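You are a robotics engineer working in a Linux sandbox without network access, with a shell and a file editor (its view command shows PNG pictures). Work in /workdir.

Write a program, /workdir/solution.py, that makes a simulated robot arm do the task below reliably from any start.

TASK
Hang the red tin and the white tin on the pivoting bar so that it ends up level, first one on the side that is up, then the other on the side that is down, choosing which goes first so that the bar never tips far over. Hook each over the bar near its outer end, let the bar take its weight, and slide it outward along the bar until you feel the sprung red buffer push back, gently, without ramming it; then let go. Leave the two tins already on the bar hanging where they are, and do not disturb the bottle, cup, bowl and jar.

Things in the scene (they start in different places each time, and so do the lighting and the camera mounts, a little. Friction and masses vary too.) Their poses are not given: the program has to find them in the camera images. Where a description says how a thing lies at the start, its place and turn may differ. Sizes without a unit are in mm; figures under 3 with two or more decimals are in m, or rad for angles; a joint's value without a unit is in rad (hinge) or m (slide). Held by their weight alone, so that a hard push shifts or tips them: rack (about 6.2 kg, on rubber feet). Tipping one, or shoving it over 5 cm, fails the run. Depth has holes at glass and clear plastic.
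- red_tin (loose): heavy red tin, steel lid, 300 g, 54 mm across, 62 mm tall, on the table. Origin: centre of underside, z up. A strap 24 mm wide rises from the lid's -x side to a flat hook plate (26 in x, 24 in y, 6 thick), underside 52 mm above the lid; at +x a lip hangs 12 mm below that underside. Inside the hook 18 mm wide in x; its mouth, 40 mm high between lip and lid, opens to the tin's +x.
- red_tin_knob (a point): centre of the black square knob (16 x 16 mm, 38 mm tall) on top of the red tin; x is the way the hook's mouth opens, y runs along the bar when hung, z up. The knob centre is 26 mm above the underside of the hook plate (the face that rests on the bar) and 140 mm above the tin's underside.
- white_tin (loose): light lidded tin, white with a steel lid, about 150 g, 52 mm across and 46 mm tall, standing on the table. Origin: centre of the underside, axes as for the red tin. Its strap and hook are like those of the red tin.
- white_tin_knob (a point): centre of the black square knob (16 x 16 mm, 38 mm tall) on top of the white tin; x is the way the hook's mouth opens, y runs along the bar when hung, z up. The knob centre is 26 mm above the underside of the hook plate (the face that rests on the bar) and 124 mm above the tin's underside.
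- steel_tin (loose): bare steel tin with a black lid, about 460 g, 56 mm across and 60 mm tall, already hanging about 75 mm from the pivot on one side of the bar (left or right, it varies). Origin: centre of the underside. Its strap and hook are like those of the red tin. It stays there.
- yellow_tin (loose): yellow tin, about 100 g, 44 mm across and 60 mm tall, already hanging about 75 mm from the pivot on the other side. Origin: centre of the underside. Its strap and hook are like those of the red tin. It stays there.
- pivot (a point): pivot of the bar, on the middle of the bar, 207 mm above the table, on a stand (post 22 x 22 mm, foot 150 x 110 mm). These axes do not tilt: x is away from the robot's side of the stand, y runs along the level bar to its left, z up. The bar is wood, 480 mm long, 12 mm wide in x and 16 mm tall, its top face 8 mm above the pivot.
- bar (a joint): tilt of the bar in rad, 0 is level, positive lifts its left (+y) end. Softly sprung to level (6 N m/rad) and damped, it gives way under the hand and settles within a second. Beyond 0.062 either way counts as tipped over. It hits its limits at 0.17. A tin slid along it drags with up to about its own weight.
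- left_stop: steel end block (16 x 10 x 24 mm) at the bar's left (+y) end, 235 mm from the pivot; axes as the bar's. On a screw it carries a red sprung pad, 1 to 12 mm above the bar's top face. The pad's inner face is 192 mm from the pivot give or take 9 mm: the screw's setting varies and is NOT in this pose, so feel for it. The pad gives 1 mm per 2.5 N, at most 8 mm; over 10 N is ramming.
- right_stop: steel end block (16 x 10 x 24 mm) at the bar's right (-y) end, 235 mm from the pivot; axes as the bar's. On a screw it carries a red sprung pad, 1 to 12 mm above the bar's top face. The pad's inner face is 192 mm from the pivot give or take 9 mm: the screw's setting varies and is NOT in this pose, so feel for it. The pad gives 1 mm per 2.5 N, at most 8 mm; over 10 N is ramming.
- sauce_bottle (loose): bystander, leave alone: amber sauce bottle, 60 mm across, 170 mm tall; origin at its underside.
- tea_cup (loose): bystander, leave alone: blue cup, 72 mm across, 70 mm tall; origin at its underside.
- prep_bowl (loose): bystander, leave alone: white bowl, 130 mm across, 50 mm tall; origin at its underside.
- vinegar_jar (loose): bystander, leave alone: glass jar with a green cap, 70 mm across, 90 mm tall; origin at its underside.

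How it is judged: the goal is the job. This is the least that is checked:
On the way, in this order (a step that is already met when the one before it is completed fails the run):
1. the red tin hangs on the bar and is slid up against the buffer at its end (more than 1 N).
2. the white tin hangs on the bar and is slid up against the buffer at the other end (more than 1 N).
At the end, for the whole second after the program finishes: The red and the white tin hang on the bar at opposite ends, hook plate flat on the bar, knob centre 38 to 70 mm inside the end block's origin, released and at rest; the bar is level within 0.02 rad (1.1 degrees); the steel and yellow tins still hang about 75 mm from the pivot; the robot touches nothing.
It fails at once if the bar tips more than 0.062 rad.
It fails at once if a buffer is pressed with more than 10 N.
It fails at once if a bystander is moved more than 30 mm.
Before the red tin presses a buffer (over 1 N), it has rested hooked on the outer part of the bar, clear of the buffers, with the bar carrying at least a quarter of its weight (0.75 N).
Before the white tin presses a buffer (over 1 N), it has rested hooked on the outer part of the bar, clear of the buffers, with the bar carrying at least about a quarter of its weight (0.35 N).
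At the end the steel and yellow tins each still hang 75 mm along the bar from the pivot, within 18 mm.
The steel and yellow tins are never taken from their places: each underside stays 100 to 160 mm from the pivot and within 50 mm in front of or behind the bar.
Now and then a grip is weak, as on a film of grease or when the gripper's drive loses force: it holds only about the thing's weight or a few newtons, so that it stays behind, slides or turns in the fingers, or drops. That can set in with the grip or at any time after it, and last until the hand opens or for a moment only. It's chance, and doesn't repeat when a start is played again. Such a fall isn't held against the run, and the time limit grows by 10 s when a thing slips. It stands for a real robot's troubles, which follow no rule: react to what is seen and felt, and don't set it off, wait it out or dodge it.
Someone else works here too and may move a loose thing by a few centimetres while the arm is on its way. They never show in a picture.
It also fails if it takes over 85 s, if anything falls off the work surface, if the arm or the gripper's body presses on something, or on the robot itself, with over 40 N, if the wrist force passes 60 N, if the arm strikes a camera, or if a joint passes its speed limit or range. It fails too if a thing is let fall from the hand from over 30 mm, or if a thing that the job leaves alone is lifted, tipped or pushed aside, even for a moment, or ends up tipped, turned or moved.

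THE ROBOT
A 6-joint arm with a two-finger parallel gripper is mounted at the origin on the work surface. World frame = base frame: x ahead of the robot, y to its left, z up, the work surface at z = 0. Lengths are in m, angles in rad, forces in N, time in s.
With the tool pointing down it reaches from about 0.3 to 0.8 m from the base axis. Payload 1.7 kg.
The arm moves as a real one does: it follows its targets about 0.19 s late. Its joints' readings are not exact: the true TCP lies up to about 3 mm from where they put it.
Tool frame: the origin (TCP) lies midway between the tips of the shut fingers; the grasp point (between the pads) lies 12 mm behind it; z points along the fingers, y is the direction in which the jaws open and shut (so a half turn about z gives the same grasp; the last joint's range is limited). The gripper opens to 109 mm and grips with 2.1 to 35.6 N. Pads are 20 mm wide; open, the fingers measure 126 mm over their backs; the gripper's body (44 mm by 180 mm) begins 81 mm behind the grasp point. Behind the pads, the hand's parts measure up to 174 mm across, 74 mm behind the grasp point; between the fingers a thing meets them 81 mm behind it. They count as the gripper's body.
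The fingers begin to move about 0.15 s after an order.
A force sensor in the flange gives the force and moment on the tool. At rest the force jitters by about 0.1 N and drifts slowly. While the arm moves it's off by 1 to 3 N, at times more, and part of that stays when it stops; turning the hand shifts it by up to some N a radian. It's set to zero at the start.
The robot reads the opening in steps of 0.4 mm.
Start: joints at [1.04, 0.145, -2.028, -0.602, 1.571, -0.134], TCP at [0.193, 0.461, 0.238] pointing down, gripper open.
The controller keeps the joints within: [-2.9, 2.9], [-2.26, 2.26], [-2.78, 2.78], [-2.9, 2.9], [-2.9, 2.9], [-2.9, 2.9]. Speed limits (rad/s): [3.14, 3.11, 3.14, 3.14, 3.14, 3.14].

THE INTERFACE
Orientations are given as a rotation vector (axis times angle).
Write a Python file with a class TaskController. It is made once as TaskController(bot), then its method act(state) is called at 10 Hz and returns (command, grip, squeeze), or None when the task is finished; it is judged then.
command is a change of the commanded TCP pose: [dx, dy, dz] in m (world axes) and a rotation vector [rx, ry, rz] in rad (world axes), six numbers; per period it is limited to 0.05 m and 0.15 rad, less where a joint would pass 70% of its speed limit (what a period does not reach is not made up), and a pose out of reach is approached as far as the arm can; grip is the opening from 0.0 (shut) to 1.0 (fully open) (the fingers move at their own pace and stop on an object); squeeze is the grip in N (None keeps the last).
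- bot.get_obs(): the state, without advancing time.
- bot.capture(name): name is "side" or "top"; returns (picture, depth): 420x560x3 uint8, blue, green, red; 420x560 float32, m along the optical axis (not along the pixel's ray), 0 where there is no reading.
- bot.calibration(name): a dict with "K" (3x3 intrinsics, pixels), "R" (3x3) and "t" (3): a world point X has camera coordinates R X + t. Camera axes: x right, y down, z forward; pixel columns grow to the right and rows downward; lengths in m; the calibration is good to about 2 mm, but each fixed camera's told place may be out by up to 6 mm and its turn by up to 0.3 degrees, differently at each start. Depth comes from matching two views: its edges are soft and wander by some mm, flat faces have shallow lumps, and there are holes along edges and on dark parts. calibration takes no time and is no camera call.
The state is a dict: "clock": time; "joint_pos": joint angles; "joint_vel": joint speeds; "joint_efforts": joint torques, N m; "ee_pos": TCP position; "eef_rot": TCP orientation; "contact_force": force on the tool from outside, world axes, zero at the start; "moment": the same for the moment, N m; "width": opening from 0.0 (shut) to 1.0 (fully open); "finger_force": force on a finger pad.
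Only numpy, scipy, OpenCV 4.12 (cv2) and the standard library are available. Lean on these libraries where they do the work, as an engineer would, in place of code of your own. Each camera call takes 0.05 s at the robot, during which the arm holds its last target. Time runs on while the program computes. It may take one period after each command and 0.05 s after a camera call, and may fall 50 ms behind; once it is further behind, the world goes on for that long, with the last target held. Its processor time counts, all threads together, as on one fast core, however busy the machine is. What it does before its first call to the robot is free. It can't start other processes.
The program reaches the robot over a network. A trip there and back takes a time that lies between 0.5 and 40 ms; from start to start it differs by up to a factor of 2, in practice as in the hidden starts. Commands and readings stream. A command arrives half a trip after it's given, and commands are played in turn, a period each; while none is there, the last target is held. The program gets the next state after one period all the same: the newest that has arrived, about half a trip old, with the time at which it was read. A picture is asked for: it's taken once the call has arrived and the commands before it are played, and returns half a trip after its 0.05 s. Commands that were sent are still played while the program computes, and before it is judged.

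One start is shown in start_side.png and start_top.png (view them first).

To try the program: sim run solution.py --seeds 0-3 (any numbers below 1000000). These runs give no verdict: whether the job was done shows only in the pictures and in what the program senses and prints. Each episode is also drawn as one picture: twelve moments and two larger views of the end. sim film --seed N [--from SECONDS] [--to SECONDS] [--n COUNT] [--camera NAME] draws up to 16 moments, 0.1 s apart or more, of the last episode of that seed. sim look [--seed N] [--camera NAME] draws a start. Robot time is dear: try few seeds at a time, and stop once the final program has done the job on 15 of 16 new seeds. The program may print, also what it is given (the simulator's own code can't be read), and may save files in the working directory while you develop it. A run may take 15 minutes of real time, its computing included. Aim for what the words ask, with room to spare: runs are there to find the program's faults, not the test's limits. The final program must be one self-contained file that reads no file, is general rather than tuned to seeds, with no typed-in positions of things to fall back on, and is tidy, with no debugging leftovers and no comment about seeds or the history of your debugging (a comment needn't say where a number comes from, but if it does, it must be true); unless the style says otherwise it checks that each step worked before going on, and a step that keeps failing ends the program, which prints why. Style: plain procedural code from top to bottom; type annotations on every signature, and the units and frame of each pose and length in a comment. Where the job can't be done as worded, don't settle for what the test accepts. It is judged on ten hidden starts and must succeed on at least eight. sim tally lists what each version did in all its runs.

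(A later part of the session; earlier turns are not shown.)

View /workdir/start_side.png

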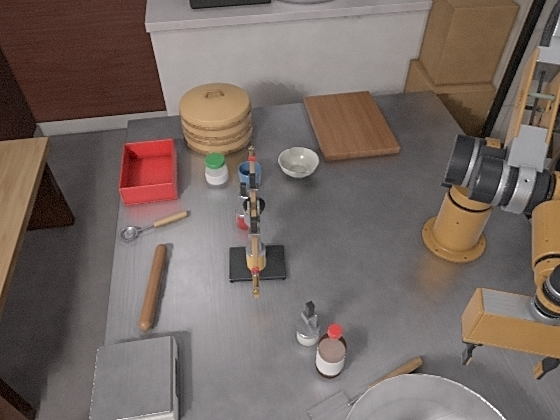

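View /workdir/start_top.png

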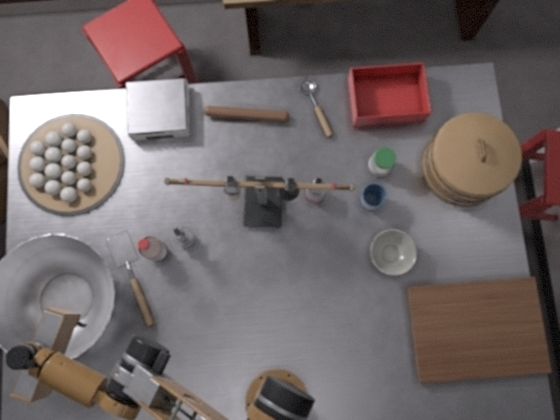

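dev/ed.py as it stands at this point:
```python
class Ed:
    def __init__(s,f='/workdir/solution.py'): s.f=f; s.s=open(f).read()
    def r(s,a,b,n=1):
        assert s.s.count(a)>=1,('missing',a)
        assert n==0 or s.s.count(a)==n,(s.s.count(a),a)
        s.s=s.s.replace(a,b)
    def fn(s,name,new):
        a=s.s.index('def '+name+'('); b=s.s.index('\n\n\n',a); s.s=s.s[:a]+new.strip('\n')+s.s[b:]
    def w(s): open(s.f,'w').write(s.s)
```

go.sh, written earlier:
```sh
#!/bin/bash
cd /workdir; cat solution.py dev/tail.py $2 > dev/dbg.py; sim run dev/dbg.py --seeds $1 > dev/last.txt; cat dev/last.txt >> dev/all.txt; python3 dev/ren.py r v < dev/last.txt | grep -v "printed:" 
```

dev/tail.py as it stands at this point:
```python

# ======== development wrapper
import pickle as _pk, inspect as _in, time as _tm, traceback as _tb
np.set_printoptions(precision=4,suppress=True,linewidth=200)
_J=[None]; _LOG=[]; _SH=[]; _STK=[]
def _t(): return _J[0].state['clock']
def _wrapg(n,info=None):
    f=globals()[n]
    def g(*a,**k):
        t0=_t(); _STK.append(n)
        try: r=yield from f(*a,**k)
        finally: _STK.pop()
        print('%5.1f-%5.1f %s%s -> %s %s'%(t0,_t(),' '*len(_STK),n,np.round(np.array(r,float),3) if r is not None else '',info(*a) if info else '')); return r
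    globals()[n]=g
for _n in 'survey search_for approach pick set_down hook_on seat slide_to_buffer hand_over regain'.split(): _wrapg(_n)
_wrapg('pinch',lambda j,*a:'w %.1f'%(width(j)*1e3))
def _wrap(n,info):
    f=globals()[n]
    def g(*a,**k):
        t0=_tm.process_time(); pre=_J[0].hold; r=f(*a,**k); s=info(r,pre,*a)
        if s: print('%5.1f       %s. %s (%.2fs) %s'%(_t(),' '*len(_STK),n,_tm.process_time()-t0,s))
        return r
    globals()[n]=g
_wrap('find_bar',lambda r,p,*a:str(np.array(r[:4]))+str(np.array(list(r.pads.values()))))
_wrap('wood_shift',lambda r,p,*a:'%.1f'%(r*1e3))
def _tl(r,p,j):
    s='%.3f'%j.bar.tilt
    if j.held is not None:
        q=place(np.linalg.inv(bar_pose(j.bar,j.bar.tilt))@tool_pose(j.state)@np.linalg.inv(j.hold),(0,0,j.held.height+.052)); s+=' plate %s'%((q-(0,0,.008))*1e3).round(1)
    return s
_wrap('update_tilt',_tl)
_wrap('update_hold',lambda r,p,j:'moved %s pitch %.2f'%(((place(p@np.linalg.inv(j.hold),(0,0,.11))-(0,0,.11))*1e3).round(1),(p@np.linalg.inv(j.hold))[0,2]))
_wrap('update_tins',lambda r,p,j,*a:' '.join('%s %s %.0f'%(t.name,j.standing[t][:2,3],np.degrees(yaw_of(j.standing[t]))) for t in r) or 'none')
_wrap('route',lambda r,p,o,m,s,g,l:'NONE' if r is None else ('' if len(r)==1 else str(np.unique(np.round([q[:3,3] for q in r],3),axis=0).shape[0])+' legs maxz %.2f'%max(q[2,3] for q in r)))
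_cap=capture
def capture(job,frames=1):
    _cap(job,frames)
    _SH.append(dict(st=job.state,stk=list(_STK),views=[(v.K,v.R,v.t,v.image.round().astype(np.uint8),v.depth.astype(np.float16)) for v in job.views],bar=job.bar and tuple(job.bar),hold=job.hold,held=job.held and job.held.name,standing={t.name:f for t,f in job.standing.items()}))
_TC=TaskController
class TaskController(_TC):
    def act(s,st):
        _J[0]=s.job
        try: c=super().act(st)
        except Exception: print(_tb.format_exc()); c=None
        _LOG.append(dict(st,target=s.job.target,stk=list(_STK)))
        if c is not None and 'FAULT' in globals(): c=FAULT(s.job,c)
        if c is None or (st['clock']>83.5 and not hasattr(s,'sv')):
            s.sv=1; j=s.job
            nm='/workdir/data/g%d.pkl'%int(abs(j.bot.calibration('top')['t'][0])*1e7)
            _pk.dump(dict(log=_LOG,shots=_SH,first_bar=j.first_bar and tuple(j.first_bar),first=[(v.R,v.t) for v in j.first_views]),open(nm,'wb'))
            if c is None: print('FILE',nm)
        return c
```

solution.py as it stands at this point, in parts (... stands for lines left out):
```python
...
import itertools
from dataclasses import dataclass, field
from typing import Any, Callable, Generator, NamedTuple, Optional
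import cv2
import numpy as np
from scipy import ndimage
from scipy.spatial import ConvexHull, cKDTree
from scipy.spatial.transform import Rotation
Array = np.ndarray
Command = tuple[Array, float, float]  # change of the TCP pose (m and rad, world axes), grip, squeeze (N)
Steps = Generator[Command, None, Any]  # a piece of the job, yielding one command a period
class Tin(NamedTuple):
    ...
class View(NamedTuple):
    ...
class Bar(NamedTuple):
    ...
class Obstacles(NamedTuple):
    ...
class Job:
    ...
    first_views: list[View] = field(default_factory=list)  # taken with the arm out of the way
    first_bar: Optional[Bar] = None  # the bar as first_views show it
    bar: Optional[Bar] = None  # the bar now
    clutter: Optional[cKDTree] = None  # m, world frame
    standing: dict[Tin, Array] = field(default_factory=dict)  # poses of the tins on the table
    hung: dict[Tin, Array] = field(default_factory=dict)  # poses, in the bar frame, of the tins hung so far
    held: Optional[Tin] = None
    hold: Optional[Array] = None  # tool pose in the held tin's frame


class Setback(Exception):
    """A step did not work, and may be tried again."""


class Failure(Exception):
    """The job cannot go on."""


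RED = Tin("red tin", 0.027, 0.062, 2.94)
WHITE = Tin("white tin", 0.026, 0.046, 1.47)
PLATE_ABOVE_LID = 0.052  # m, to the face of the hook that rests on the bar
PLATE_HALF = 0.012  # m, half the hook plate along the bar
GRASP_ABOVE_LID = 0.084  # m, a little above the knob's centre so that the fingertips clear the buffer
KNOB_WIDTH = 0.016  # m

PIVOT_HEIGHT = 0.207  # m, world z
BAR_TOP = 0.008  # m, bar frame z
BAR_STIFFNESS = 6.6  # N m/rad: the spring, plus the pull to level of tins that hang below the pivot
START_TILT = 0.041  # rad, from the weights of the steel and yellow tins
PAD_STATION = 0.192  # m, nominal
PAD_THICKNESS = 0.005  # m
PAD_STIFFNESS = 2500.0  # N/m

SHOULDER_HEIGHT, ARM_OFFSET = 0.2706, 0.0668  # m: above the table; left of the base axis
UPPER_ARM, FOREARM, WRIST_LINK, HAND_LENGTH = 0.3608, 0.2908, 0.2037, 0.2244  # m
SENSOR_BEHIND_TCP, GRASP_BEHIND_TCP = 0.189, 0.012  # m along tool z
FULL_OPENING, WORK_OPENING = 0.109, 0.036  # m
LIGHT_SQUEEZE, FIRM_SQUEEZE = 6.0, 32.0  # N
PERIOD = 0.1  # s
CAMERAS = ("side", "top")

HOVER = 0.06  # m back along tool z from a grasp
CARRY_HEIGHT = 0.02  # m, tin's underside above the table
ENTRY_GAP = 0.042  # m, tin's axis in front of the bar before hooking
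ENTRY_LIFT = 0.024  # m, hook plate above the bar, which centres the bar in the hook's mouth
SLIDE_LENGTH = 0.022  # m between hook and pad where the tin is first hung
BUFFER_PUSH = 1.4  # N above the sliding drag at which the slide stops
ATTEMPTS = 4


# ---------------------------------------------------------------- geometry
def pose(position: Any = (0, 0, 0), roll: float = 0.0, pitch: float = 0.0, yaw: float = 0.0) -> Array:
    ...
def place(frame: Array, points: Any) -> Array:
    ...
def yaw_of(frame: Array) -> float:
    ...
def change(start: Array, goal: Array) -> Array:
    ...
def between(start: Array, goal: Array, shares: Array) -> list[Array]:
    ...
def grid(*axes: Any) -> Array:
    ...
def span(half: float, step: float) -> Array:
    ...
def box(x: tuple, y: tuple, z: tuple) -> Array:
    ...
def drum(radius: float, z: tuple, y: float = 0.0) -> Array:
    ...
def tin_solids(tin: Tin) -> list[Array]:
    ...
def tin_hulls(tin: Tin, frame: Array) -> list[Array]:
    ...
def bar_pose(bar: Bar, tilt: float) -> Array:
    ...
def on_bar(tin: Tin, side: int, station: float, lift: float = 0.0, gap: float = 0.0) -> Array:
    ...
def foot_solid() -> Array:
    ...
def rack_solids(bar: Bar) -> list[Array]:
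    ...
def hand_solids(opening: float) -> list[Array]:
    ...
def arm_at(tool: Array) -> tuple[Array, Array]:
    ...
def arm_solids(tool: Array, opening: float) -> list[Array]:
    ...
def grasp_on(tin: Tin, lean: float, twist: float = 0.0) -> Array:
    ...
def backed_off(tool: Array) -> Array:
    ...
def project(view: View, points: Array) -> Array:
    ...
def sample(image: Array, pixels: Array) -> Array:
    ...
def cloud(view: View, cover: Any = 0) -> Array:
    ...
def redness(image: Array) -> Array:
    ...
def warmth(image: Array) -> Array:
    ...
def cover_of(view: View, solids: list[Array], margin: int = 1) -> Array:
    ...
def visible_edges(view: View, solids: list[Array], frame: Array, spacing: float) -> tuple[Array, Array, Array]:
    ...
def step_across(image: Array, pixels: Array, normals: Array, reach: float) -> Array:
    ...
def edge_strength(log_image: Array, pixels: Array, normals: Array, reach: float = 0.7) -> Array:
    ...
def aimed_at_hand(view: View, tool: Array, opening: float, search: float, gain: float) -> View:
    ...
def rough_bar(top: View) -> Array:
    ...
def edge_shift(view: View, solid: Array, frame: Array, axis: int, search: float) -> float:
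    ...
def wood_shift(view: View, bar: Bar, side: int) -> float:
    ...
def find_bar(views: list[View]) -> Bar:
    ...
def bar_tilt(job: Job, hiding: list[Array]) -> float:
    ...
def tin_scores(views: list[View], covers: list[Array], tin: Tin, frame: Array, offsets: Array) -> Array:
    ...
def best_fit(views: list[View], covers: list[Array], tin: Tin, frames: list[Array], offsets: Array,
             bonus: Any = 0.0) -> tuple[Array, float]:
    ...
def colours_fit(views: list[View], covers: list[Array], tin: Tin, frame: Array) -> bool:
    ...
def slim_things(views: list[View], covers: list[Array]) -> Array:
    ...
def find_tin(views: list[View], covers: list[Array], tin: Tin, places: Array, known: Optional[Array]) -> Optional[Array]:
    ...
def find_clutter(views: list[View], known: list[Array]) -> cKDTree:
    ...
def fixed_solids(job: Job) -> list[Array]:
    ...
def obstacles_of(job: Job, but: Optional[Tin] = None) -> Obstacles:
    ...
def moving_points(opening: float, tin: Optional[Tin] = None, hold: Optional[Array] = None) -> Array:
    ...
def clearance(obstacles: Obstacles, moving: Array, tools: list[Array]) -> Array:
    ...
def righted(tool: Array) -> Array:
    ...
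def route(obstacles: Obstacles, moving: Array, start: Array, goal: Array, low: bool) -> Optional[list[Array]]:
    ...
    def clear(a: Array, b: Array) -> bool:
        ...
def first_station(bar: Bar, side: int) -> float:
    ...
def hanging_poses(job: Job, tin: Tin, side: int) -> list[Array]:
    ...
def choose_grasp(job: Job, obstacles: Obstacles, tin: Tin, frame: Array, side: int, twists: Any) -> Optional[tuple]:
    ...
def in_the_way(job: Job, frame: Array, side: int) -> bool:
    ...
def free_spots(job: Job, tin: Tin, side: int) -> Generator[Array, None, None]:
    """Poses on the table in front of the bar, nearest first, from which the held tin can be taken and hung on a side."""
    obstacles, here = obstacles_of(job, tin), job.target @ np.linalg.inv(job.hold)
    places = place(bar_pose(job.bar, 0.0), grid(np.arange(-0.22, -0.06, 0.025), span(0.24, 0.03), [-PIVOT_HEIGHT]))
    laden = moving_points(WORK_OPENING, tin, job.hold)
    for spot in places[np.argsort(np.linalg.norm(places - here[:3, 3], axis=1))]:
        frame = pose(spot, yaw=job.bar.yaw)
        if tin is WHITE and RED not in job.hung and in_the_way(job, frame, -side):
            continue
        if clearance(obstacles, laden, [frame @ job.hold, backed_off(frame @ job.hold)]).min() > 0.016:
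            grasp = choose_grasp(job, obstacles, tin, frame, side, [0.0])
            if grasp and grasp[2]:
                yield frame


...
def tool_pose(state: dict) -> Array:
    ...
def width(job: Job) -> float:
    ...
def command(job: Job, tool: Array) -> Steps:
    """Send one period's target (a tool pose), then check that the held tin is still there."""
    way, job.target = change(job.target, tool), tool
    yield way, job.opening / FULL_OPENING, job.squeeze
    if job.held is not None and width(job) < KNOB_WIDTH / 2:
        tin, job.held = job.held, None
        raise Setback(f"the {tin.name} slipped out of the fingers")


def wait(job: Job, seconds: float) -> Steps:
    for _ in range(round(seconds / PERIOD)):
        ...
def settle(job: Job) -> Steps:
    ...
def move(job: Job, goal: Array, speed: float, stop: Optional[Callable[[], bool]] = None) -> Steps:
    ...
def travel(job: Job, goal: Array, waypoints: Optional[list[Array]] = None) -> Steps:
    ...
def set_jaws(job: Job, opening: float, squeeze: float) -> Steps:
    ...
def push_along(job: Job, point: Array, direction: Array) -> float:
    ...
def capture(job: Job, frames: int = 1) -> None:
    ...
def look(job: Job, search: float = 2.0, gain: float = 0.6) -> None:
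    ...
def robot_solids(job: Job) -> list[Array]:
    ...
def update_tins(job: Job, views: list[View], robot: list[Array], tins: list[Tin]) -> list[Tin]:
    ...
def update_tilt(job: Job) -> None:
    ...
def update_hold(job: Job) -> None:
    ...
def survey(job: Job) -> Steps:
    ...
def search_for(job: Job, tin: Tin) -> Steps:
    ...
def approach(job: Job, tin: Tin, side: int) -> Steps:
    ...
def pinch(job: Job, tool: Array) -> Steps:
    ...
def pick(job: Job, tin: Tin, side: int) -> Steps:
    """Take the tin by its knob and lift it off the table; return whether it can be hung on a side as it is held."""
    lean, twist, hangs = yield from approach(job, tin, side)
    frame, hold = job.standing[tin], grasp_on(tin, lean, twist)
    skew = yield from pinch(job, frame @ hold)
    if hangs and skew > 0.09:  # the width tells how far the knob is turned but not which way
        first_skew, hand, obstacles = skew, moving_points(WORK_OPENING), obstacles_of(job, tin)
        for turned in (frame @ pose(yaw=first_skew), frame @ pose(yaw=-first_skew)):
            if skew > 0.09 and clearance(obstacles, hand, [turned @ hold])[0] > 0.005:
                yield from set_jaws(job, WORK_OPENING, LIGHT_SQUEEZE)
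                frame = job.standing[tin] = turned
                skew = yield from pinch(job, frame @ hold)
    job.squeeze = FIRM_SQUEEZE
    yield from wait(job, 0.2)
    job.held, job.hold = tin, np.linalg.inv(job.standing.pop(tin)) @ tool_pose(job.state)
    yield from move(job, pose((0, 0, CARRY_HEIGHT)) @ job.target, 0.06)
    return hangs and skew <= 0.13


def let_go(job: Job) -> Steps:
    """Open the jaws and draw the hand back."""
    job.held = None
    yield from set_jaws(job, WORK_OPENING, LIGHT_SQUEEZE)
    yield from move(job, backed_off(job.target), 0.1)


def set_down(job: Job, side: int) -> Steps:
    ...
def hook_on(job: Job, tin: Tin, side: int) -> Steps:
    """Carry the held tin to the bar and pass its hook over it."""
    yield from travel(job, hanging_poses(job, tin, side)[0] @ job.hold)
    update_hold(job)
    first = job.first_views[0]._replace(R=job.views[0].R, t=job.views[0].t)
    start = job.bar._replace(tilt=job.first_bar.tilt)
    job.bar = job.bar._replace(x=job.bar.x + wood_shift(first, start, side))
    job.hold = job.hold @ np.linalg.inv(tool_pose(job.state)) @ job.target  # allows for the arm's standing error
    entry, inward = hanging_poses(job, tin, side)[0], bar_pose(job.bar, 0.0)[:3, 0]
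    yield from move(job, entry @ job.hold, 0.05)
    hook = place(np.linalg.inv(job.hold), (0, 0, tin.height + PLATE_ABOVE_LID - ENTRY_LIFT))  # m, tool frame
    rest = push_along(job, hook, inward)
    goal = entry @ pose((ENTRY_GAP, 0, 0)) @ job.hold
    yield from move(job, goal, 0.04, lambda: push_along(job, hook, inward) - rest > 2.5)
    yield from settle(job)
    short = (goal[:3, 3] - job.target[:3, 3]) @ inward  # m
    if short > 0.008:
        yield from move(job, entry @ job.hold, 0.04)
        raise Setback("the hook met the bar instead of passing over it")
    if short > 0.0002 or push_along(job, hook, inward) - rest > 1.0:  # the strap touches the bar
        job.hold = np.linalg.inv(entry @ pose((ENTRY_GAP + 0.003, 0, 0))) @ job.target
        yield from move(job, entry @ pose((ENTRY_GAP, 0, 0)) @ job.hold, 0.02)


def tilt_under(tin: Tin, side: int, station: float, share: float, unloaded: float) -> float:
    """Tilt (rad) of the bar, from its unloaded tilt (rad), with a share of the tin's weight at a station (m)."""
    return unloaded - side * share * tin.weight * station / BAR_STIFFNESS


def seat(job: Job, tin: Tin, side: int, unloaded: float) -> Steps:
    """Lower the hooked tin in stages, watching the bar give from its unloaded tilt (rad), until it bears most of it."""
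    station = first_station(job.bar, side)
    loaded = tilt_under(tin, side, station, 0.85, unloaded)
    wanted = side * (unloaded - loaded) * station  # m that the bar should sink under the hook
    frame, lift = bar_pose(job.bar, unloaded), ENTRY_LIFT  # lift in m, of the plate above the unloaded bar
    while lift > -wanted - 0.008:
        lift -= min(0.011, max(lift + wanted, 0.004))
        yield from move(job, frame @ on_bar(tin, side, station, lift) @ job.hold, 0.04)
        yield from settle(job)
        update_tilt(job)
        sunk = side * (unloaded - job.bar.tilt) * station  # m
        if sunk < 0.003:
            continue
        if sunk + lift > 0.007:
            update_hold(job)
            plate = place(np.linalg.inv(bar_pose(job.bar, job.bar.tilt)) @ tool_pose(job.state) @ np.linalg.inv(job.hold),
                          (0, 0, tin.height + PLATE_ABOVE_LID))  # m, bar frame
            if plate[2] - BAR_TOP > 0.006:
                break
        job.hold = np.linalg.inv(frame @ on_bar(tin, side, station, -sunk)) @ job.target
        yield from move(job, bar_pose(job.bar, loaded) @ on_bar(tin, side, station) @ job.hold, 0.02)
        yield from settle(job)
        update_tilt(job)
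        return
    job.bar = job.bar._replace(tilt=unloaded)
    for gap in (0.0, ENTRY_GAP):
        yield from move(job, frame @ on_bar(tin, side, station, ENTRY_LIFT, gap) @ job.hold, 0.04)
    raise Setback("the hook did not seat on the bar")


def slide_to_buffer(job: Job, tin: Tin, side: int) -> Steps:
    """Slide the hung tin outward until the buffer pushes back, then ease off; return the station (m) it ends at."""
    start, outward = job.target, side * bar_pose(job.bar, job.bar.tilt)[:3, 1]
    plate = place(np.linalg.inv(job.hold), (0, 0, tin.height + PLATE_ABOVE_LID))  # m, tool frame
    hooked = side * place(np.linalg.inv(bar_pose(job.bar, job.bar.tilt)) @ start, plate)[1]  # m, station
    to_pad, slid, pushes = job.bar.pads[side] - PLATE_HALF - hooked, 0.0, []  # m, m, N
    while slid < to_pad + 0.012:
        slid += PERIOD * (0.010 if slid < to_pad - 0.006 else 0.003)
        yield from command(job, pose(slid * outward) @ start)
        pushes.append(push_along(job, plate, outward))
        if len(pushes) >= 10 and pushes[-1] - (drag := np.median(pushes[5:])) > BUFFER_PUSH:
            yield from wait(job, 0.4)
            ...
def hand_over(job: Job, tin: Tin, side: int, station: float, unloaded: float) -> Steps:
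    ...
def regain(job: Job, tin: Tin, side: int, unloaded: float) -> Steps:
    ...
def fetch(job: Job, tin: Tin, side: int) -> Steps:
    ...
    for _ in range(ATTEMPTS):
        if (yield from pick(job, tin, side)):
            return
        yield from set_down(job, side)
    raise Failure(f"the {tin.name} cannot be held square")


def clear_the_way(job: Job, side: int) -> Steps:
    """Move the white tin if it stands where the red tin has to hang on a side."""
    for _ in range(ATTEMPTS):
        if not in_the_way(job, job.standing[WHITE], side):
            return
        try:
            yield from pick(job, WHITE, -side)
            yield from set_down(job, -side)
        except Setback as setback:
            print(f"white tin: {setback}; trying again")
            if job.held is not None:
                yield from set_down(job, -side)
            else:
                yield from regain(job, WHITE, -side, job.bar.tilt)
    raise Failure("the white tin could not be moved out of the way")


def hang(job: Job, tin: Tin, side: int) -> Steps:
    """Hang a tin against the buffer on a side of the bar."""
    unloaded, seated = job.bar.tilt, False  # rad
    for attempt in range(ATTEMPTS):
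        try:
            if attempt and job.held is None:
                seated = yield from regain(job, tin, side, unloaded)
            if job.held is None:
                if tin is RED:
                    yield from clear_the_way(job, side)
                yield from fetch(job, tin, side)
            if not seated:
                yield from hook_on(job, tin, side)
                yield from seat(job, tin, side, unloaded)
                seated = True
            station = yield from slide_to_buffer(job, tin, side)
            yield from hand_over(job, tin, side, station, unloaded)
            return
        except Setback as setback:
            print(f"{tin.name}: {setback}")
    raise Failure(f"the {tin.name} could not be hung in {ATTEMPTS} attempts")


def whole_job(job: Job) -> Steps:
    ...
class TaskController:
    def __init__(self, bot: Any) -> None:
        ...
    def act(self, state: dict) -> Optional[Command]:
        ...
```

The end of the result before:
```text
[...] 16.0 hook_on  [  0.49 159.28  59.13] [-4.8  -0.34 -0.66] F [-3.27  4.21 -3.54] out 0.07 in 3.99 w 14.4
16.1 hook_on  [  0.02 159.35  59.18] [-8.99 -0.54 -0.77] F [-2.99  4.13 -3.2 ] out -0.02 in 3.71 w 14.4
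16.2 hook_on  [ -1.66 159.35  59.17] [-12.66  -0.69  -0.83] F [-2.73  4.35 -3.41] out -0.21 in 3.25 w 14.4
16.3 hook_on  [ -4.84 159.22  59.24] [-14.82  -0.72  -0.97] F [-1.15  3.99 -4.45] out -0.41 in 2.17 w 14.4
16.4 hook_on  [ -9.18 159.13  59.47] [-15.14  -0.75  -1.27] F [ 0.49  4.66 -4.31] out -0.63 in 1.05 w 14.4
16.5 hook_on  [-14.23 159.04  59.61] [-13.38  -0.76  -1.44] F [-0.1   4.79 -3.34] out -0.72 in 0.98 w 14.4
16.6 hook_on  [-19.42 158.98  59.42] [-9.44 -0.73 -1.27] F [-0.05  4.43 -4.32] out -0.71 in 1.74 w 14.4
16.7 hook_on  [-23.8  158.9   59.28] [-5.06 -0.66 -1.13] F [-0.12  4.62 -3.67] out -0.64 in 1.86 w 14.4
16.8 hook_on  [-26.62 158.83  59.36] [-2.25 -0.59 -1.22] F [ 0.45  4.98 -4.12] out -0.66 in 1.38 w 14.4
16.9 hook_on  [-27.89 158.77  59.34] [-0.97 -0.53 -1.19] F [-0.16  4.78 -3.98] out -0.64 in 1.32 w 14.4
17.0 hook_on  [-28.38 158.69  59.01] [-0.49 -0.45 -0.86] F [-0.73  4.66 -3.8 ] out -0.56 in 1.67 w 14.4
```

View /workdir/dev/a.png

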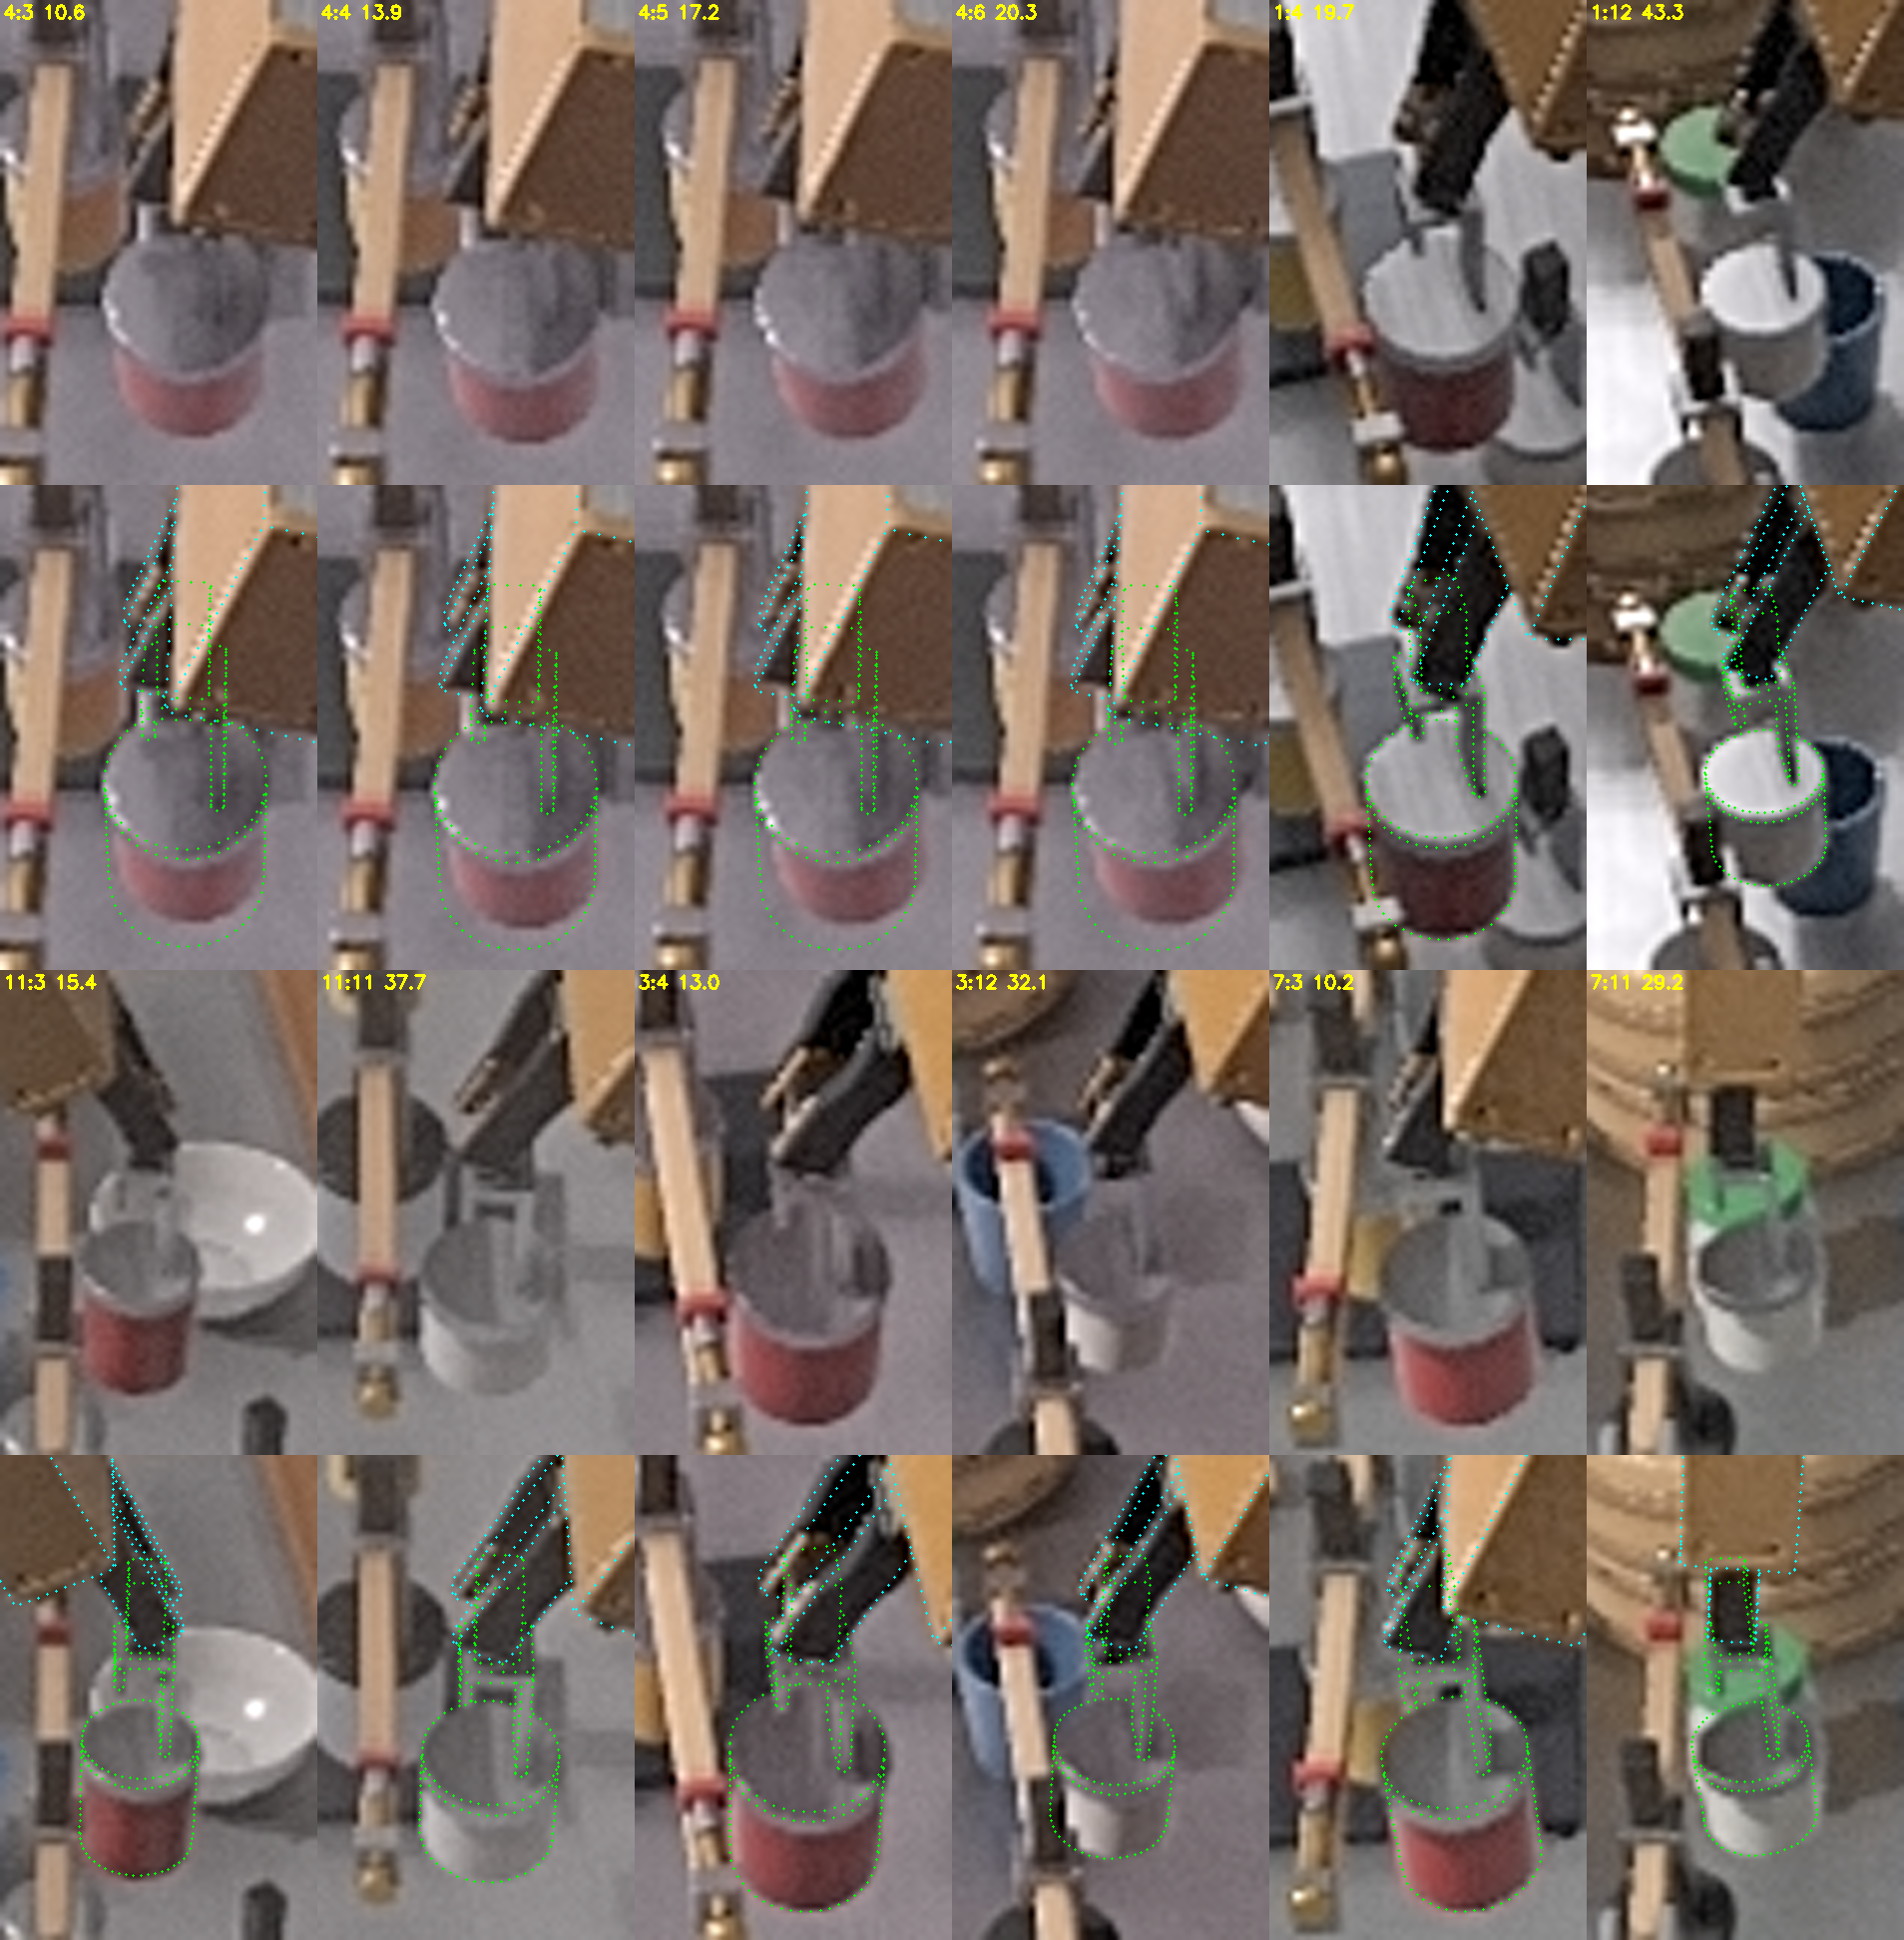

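```bash
cd /workdir/dev; python3 - <<'E'
from ed import Ed
e=Ed()
e.r("    hold: Optional[Array] = None  # tool pose in the held tin's frame\n","    hold: Optional[Array] = None  # tool pose in the held tin's frame\n    carrying: bool = False  # whether a loosening hold should interrupt the motion\n")
e.r("ENTRY_LIFT = 0.024  # m, hook plate above the bar, which centres the bar in the hook's mouth","ENTRY_LIFT = 0.021  # m, hook plate above the bar, so that the bar passes between lip and lid")
e.r("KNOB_WIDTH = 0.016  # m\n","KNOB_WIDTH = 0.016  # m\nKNOB_EDGE_WIDTH = 0.0152  # m; the pads close further than this when only the knob's top edge is left between them\n")
e.r("PAD_STATION = ","TIPPED = 0.062  # rad\nPAD_STATION = ")
e.r('''        raise Setback(f"the {tin.name} slipped out of the fingers")
''','''        raise Setback(f"the {tin.name} slipped out of the fingers")
    if job.carrying and width(job) < KNOB_EDGE_WIDTH:
        job.carrying, job.hold = False, pose((0, 0, 0.02)) @ job.hold
        raise Setback(f"the {job.held.name} slid to the fingertips")
''')
e.r("        tin, job.held = job.held, None\n","        tin, job.held, job.carrying = job.held, None, False\n")
e.fn('update_hold','''
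def update_hold(job: Job) -> float:
    """See in the side camera how the tin sits between the jaws; return how far (m) it has slid down since last seen."""
    look(job)
    tin, tool, views = job.held, tool_pose(job.state), job.views[:1]
    covers = [cover_of(views[0], fixed_solids(job)[1:] + robot_solids(job))]
    frame, knob = tool @ np.linalg.inv(job.hold), pose((0, 0, tin.height + GRASP_ABOVE_LID))
    swings = span(0.18, 0.06)  # rad about the jaws' axis
    shifts = grid(span(0.0075, 0.0015), [0], np.arange(-0.024, 0.005, 0.002))  # m, tin axes
    frames = [frame @ knob @ pose(pitch=swing) @ np.linalg.inv(knob) for swing in swings]
    bonus = -0.15 * abs(swings)[:, None] - 1.0 * abs(shifts[:, 2])
    seen, _ = best_fit(views, covers, tin, frames, shifts @ frame[:3, :3].T, bonus)
    shifts = grid(span(0.0015, 0.00025), [0], span(0.001, 0.001))
    seen, score = best_fit(views, covers, tin, [seen], shifts @ frame[:3, :3].T)
    job.dbg = score
    if score < 0.07:
        return 0.0
    slid = frame[2, 3] - seen[2, 3]
    noise = slid if abs(slid) < 0.0045 else 0.0  # m; the camera reads height less well than the robot does
    job.hold = np.linalg.inv(pose((0, 0, noise)) @ seen) @ tool
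    return slid - noise
''')
e.r('''    yield from move(job, pose((0, 0, CARRY_HEIGHT)) @ job.target, 0.06)
    return hangs''','''    hold = job.hold
    yield from move(job, pose((0, 0, CARRY_HEIGHT)) @ job.target, 0.06)
    yield from settle(job)
    if update_hold(job) > 0.008 or width(job) < KNOB_EDGE_WIDTH:
        job.hold = hold
        yield from lower_to_table(job, frame)
        raise Setback(f"the {tin.name} did not come up with the hand")
    job.hold, job.carrying = hold, True
    return hangs''')
e.r("    job.held = None\n    yield from set_jaws","    job.held, job.carrying = None, False\n    yield from set_jaws")
e.fn('set_down','''
def lower_to_table(job: Job, frame: Array) -> Steps:
    """Lower the held tin toward a pose on the table until the table bears it, and open the jaws."""
    tin, load = job.held, job.state["contact_force"][2]
    job.carrying, job.squeeze = False, 2 * LIGHT_SQUEEZE
    yield from move(job, frame @ job.hold, 0.025, lambda: job.state["contact_force"][2] - load > tin.weight + 2.0)
    yield from settle(job)
    job.held, job.standing[tin] = None, frame
    yield from set_jaws(job, WORK_OPENING, LIGHT_SQUEEZE)


def set_down(job: Job, side: int) -> Steps:
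    """Stand the held tin on a free spot from which it can be hung on a side."""
    tin, obstacles = job.held, obstacles_of(job)
    for frame in itertools.islice(free_spots(job, tin, side), 4):
        above = pose((0, 0, CARRY_HEIGHT / 2)) @ frame @ job.hold
        waypoints = route(obstacles, moving_points(KNOB_WIDTH, tin, job.hold), job.target, above, True)
        if waypoints:
            break
    else:
        raise Failure(f"there is no free spot for the {tin.name}")
    yield from travel(job, above, waypoints)
    job.hold[2, 3] = min(job.hold[2, 3], tin.height + GRASP_ABOVE_LID)
    yield from lower_to_table(job, frame)
    yield from move(job, backed_off(job.target), 0.1)
''')
e.r("    job.hold[2, 3] = min(job.hold[2, 3], tin.height + GRASP_ABOVE_LID)\n","""    slid = place(job.hold, (0, 0, -GRASP_BEHIND_TCP))[2] - tin.height - GRASP_ABOVE_LID  # m, but only roughly known
    job.hold = pose((0, 0, -slid)) @ job.hold
""")
e.r('''    update_hold(job)
    first = job''','''    if update_hold(job) > 0.012:
        raise Setback(f"the {tin.name} slid down in the fingers")
    job.carrying = False
    first = job''')
e.fn('seat','''
def seat(job: Job, tin: Tin, side: int, unloaded: float) -> Steps:
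    """Lower the hooked tin in steps, watching the bar give from its unloaded tilt (rad), until it bears most of it."""
    station, frame = first_station(job.bar, side), bar_pose(job.bar, unloaded)
    loaded = tilt_under(tin, side, station, 0.85, unloaded)
    wanted = side * (unloaded - loaded) * station  # m that the bar should sink under the hook
    step = 0.9 * (TIPPED + side * tilt_under(tin, side, station, 1.0, unloaded)) * station  # m; cannot tip a laden bar
    lift, sunk, slid = ENTRY_LIFT, 0.0, False  # m: plate above the unloaded bar; bar below its unloaded height
    while sunk < max(0.003, wanted - step):
        if lift < -wanted - 0.006:
            yield from unhook(job, tin, side, unloaded)
        lift -= min(step, max(lift + wanted, 0.003))
        yield from move(job, frame @ on_bar(tin, side, station, lift) @ job.hold, 0.04)
        yield from settle(job)
        update_tilt(job)
        sunk = side * (unloaded - job.bar.tilt) * station
        if sunk > 0.003 and sunk + lift > 0.007 and not slid:  # too early: the tin has slid, or its lip is on the bar
            hold = job.hold
            slid, job.hold = width(job) < KNOB_EDGE_WIDTH or update_hold(job) > 0.005, hold
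            if not slid:
                yield from unhook(job, tin, side, unloaded)
    job.hold = np.linalg.inv(frame @ on_bar(tin, side, station, -sunk)) @ job.target
    yield from move(job, bar_pose(job.bar, loaded) @ on_bar(tin, side, station) @ job.hold, 0.02)
    yield from settle(job)
    if slid:
        job.held = None
        raise Setback(f"the {tin.name} slid down onto the bar")
    update_tilt(job)


def unhook(job: Job, tin: Tin, side: int, unloaded: float) -> Steps:
    """Take a hook that has not seated back off the bar, which returns to its unloaded tilt (rad), and say so."""
    job.bar = job.bar._replace(tilt=unloaded)
    for gap in (0.0, ENTRY_GAP):
        clear = on_bar(tin, side, first_station(job.bar, side), ENTRY_LIFT + 0.008, gap)
        yield from move(job, bar_pose(job.bar, unloaded) @ clear @ job.hold, 0.04)
    raise Setback("the hook did not seat on the bar")
''')
e.r('''            if attempt and job.held is None:
                seated = yield from regain(job, tin, side, unloaded)
''','''            if attempt and job.held is None:
                seated = yield from regain(job, tin, side, unloaded)
            elif attempt and not seated:
                yield from set_down(job, side)
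''')
e.r('''    for spot in places[np.argsort(np.linalg.norm(places - here[:3, 3], axis=1))]:''','''    places = np.r_[[here[:3, 3] * (1, 1, 0)], places]
    for spot in places[np.argsort(np.linalg.norm(places - here[:3, 3], axis=1))]:''')
e.fn('clear_the_way','''
def clear_the_way(job: Job, side: int) -> Steps:
    """Move the white tin if it stands where the red tin has to hang on a side."""
    for attempt in range(ATTEMPTS):
        try:
            if attempt and job.held is None:
                yield from regain(job, WHITE, -side, job.bar.tilt)
            if job.held is None and in_the_way(job, job.standing[WHITE], side):
                yield from pick(job, WHITE, -side)
            if job.held is not None:
                yield from set_down(job, -side)
            return
        except Setback as setback:
            print(f"white tin: {setback}")
    raise Failure("the white tin could not be moved out of the way")
''')
e.w()
e=Ed('tail.py'); e.r("'moved %s pitch %.2f'%(","'slid %.1f score %.2f moved %s pitch %.2f'%(r*1e3,getattr(j,'dbg',0),"); 
e.r("_wrap('update_tilt',_tl)","_wrap('update_tilt',lambda r,p,j:_tl(r,p,j) if _STK[-1:]!=['seat'] or abs(j.bar.tilt)<.03 or j.held is WHITE and abs(j.bar.tilt)<.025 else '')")
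e.r("_wrap('wood_shift',lambda r,p,*a:'%.1f'%(r*1e3))","_wrap('wood_shift',lambda r,p,*a:'%.1f'%(r*1e3) if _STK[-1]!='survey' else '')")
e.w()
E
./go.sh 4,20,21,22
```

```text
seed 4: ran (50.82 s, 5.12 s of it while the program computed)
  peaks (forces smoothed over 0.04 s; joint_speed as a share of its limit): {'wrist_N': 4.23, 'joint_speed': 0.33}
      2.8        . find_bar (0.09s) [ 0.5865  0.1086 -0.1139  0.041 ][0.1948 0.1963]
      2.8        . update_tins (1.16s) red tin [0.4475 0.0688] 7 white tin [ 0.5955 -0.0438] 11
      0.0-  2.8 survey ->  
      5.1         . update_tins (0.19s) red tin [0.4475 0.0698] 7 white tin [ 0.5955 -0.0448] 11
      2.8-  5.1  approach -> [0.3 0.  1. ] 
      5.1-  7.1  pinch -> 0.006 w 15.9
      8.3        . update_hold (0.17s) slid 0.0 score 0.16 moved [-0.7 -0.  -0. ] pitch -0.00
      2.8-  8.3 pick -> 1.0 
      8.3        . route (0.04s) 4 legs maxz 0.26
     11.3        . update_hold (0.18s) slid 0.0 score 0.16 moved [-1.  -0.1  0. ] pitch -0.00
     11.3        . wood_shift (0.00s) 1.2
      8.3- 13.0 hook_on ->  
     16.8        . update_tilt (0.07s) 0.024 plate [  0.2 161.1   1.9]
     17.5        . update_tilt (0.07s) -0.005 plate [  0.3 161.    2.2]
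     18.1        . update_tilt (0.08s) -0.021 plate [ -0.  161.4   0.8]
     13.0- 18.1 seat ->  
    red tin: felt the buffer push back with 2.9 N
     18.1- 22.6 slide_to_buffer -> 0.183 
     23.1        . update_tilt (0.07s) -0.021 plate [  0.3 184.6   0.9]
     25.5        . update_tilt (0.09s) -0.045
     22.6- 25.5 hand_over ->  
     25.5         . route (0.04s) 3 legs maxz 0.29
     28.5         . update_tins (0.13s) none
     28.7          . update_tins (0.12s) none
     28.7          . route (0.06s) 3 legs maxz 0.33
     32.2          . update_tins (0.13s) white tin [ 0.5955 -0.0438] 11
     28.5- 32.2   search_for ->  
     32.2         . route (0.06s) 3 legs maxz 0.33
     36.0         . update_tins (0.12s) none
     36.2          . update_tins (0.13s) none
     36.2          . route (0.07s) 3 legs maxz 0.33
     39.8          . update_tins (0.14s) white tin [ 0.5955 -0.0438] 11
     36.0- 39.8   search_for ->  
     39.8         . route (0.06s) 3 legs maxz 0.33
     43.5         . update_tins (0.17s) white tin [ 0.5965 -0.0408] 11
     25.5- 43.5  approach -> [-0.45 -0.4   0.  ] 
     43.5- 45.4  pinch -> 0.438 w 21.1
     46.5        . update_hold (0.28s) slid 0.0 score 0.16 moved [ 3. -0. -0.] pitch 0.00
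     25.5- 46.5 pick -> 0.0 
     46.5        . route (1.61s) NONE
     46.5        . route (1.39s) NONE
     46.5        . route (1.32s) NONE
     46.5        . route (1.31s) NONE
    stopped: there is no free spot for the white tin
seed 20: ran (48.59 s, 2.08 s of it while the program computed)
  peaks (forces smoothed over 0.04 s; joint_speed as a share of its limit): {'wrist_N': 3.94, 'joint_speed': 0.34}; upsets: ['red_tin was moved 26 mm at 4.2 s']
      2.8        . find_bar (0.06s) [ 0.6426 -0.0623  0.0106 -0.041 ][0.1959 0.1904]
      2.8        . update_tins (0.92s) red tin [0.5585 0.0855] 32 white tin [ 0.4518 -0.0582] 5
      0.0-  2.8 survey ->  
      5.2         . update_tins (0.46s) red tin [0.5378 0.1018] 30 white tin [ 0.4518 -0.0572] 5
      6.4         . update_tins (0.19s) red tin [0.5378 0.1018] 30 white tin [ 0.4528 -0.0592] 5
      2.8-  6.4  approach -> [0.45 0.   1.  ] 
      6.4-  8.3  pinch -> 0.03 w 16.3
      9.4        . update_hold (0.24s) slid 0.0 score 0.19 moved [-3.6  0.  -0.2] pitch -0.06
      2.8-  9.4 pick -> 1.0 
      9.4        . route (0.36s) 4 legs maxz 0.26
     12.9        . update_hold (0.19s) slid 0.0 score 0.17 moved [-1.3  0.1  0. ] pitch -0.00
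     12.9        . wood_shift (0.01s) -0.2
      9.4- 14.6 hook_on ->  
     18.5        . update_tilt (0.07s) -0.022 plate [   0.3 -155.9    1.5]
     19.2        . update_tilt (0.07s) 0.009 plate [   0.4 -155.8    1.7]
     20.0        . update_tilt (0.13s) 0.029 plate [   0.  -156.     0.9]
     14.6- 20.0 seat ->  
    red tin: felt the buffer push back with 2.9 N
     20.0- 24.2 slide_to_buffer -> 0.178 
     24.6        . update_tilt (0.08s) 0.020 plate [   0.3 -178.4    0.8]
     27.1        . update_tilt (0.11s) 0.038
     24.2- 27.1 hand_over ->  
     29.0         . update_tins (0.14s) white tin [ 0.4518 -0.0552] 5
     27.1- 29.0  approach -> [0.3 0.  1. ] 
     29.0- 31.0  pinch -> 0.006 w 15.9
     32.2        . update_hold (0.18s) slid 0.0 score 0.16 moved [-1.2 -0.  -0. ] pitch 0.00
     27.1- 32.2 pick -> 1.0 
     32.2        . route (0.04s) 3 legs maxz 0.26
     34.7        . update_hold (0.19s) slid 0.0 score 0.23 moved [-0.5  0.  -0. ] pitch 0.00
     34.7        . wood_shift (0.00s) 0.5
     32.2- 36.5 hook_on ->  
     38.8        . update_tilt (0.07s) 0.011 plate [  0.3 162.2   0.4]
     39.4        . update_tilt (0.07s) 0.001 plate [ -0.5 162.3   1. ]
     36.5- 39.4 seat ->  
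    white tin: felt the buffer push back with 2.9 N
     39.4- 43.0 slide_to_buffer -> 0.182 
     43.5        . update_tilt (0.08s) 0.003 plate [  0.3 183.    1.5]
     45.6        . update_tilt (0.07s) -0.004
     43.0- 45.6 hand_over ->  
     47.2       . update_tilt (0.08s) -0.004
    done: both tins hang and the bar is tilted by -0.004 rad
seed 21: ran (4.53 s, 0.44 s of it while the program computed)
  peaks (forces smoothed over 0.04 s; joint_speed as a share of its limit): {'wrist_N': 0.56, 'joint_speed': 0.28}
      2.8        . find_bar (0.06s) [ 0.585   0.0384 -0.11   -0.041 ][0.1954 0.1899]
      2.8        . update_tins (0.75s) red tin [ 0.4692 -0.0815] -9
    stopped: the two loose tins are not both in sight
seed 22: ran (45.42 s, 1.62 s of it while the program computed)
  peaks (forces smoothed over 0.04 s; joint_speed as a share of its limit): {'wrist_N': 4.26, 'joint_speed': 0.3}
      2.8        . find_bar (0.08s) [ 0.6546  0.0773  0.0468 -0.041 ][0.1986 0.1856]
      2.8        . update_tins (1.18s) red tin [ 0.5652 -0.0852] -2 white tin [0.5165 0.1652] -11
      0.0-  2.8 survey ->  
      5.5         . update_tins (0.18s) red tin [ 0.5642 -0.0832] -2 white tin [0.5145 0.1642] -11
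      2.8-  5.5  approach -> [0.45 0.   1.  ] 
      5.5-  7.4  pinch -> 0.006 w 15.9
      8.4        . update_hold (0.21s) slid 0.0 score 0.21 moved [-1. -0.  0.] pitch 0.00
      2.8-  8.4 pick -> 1.0 
      8.4        . route (0.03s) 3 legs maxz 0.26
     10.3        . update_hold (0.23s) slid 0.0 score 0.25 moved [-1.5 -0.1 -0. ] pitch -0.00
     10.3        . wood_shift (0.00s) -1.8
      8.4- 12.0 hook_on ->  
     16.3        . update_tilt (0.06s) 0.003 plate [   0.4 -151.    -0.3]
     17.2        . update_tilt (0.09s) 0.021 plate [   0.1 -151.1    0.9]
     12.0- 17.2 seat ->  
    red tin: felt the buffer push back with 3.0 N
     17.2- 21.6 slide_to_buffer -> 0.174 
     22.0        . update_tilt (0.07s) 0.018 plate [   0.3 -174.3    0.9]
     24.3        . update_tilt (0.09s) 0.041
     21.6- 24.3 hand_over ->  
     26.3         . update_tins (0.14s) white tin [0.5145 0.1612] -11
     24.3- 26.3  approach -> [0.45 0.   1.  ] 
     26.3- 28.2  pinch -> 0.006 w 15.9
     29.4        . update_hold (0.21s) slid 0.0 score 0.20 moved [ 0.5 -0.   0. ] pitch -0.00
     24.3- 29.4 pick -> 1.0 
     29.4        . route (0.04s) 3 legs maxz 0.26
     31.5        . update_hold (0.20s) slid 0.0 score 0.16 moved [-0.  0. -0.] pitch -0.00
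     31.5        . wood_shift (0.00s) 2.3
     29.4- 33.2 hook_on ->  
     35.5        . update_tilt (0.07s) 0.017 plate [  0.3 164.9  -0.2]
     36.2        . update_tilt (0.07s) 0.009 plate [  0.  165.1   0.8]
     33.2- 36.2 seat ->  
    white tin: felt the buffer push back with 2.9 N
     36.2- 39.9 slide_to_buffer -> 0.185 
     40.3        . update_tilt (0.08s) 0.009 plate [  0.3 186.    0.9]
     42.4        . update_tilt (0.08s) -0.004
     39.9- 42.4 hand_over ->  
     44.1       . update_tilt (0.08s) -0.003
    done: both tins hang and the bar is tilted by -0.003 rad
seed 4 drawn, picture: /workdir/pics/film_62_4.png
seed 20 drawn, picture: /workdir/pics/film_62_20.png
seed 21 drawn, picture: /workdir/pics/film_62_21.png
seed 22 drawn, picture: /workdir/pics/film_62_22.png
4 run
```

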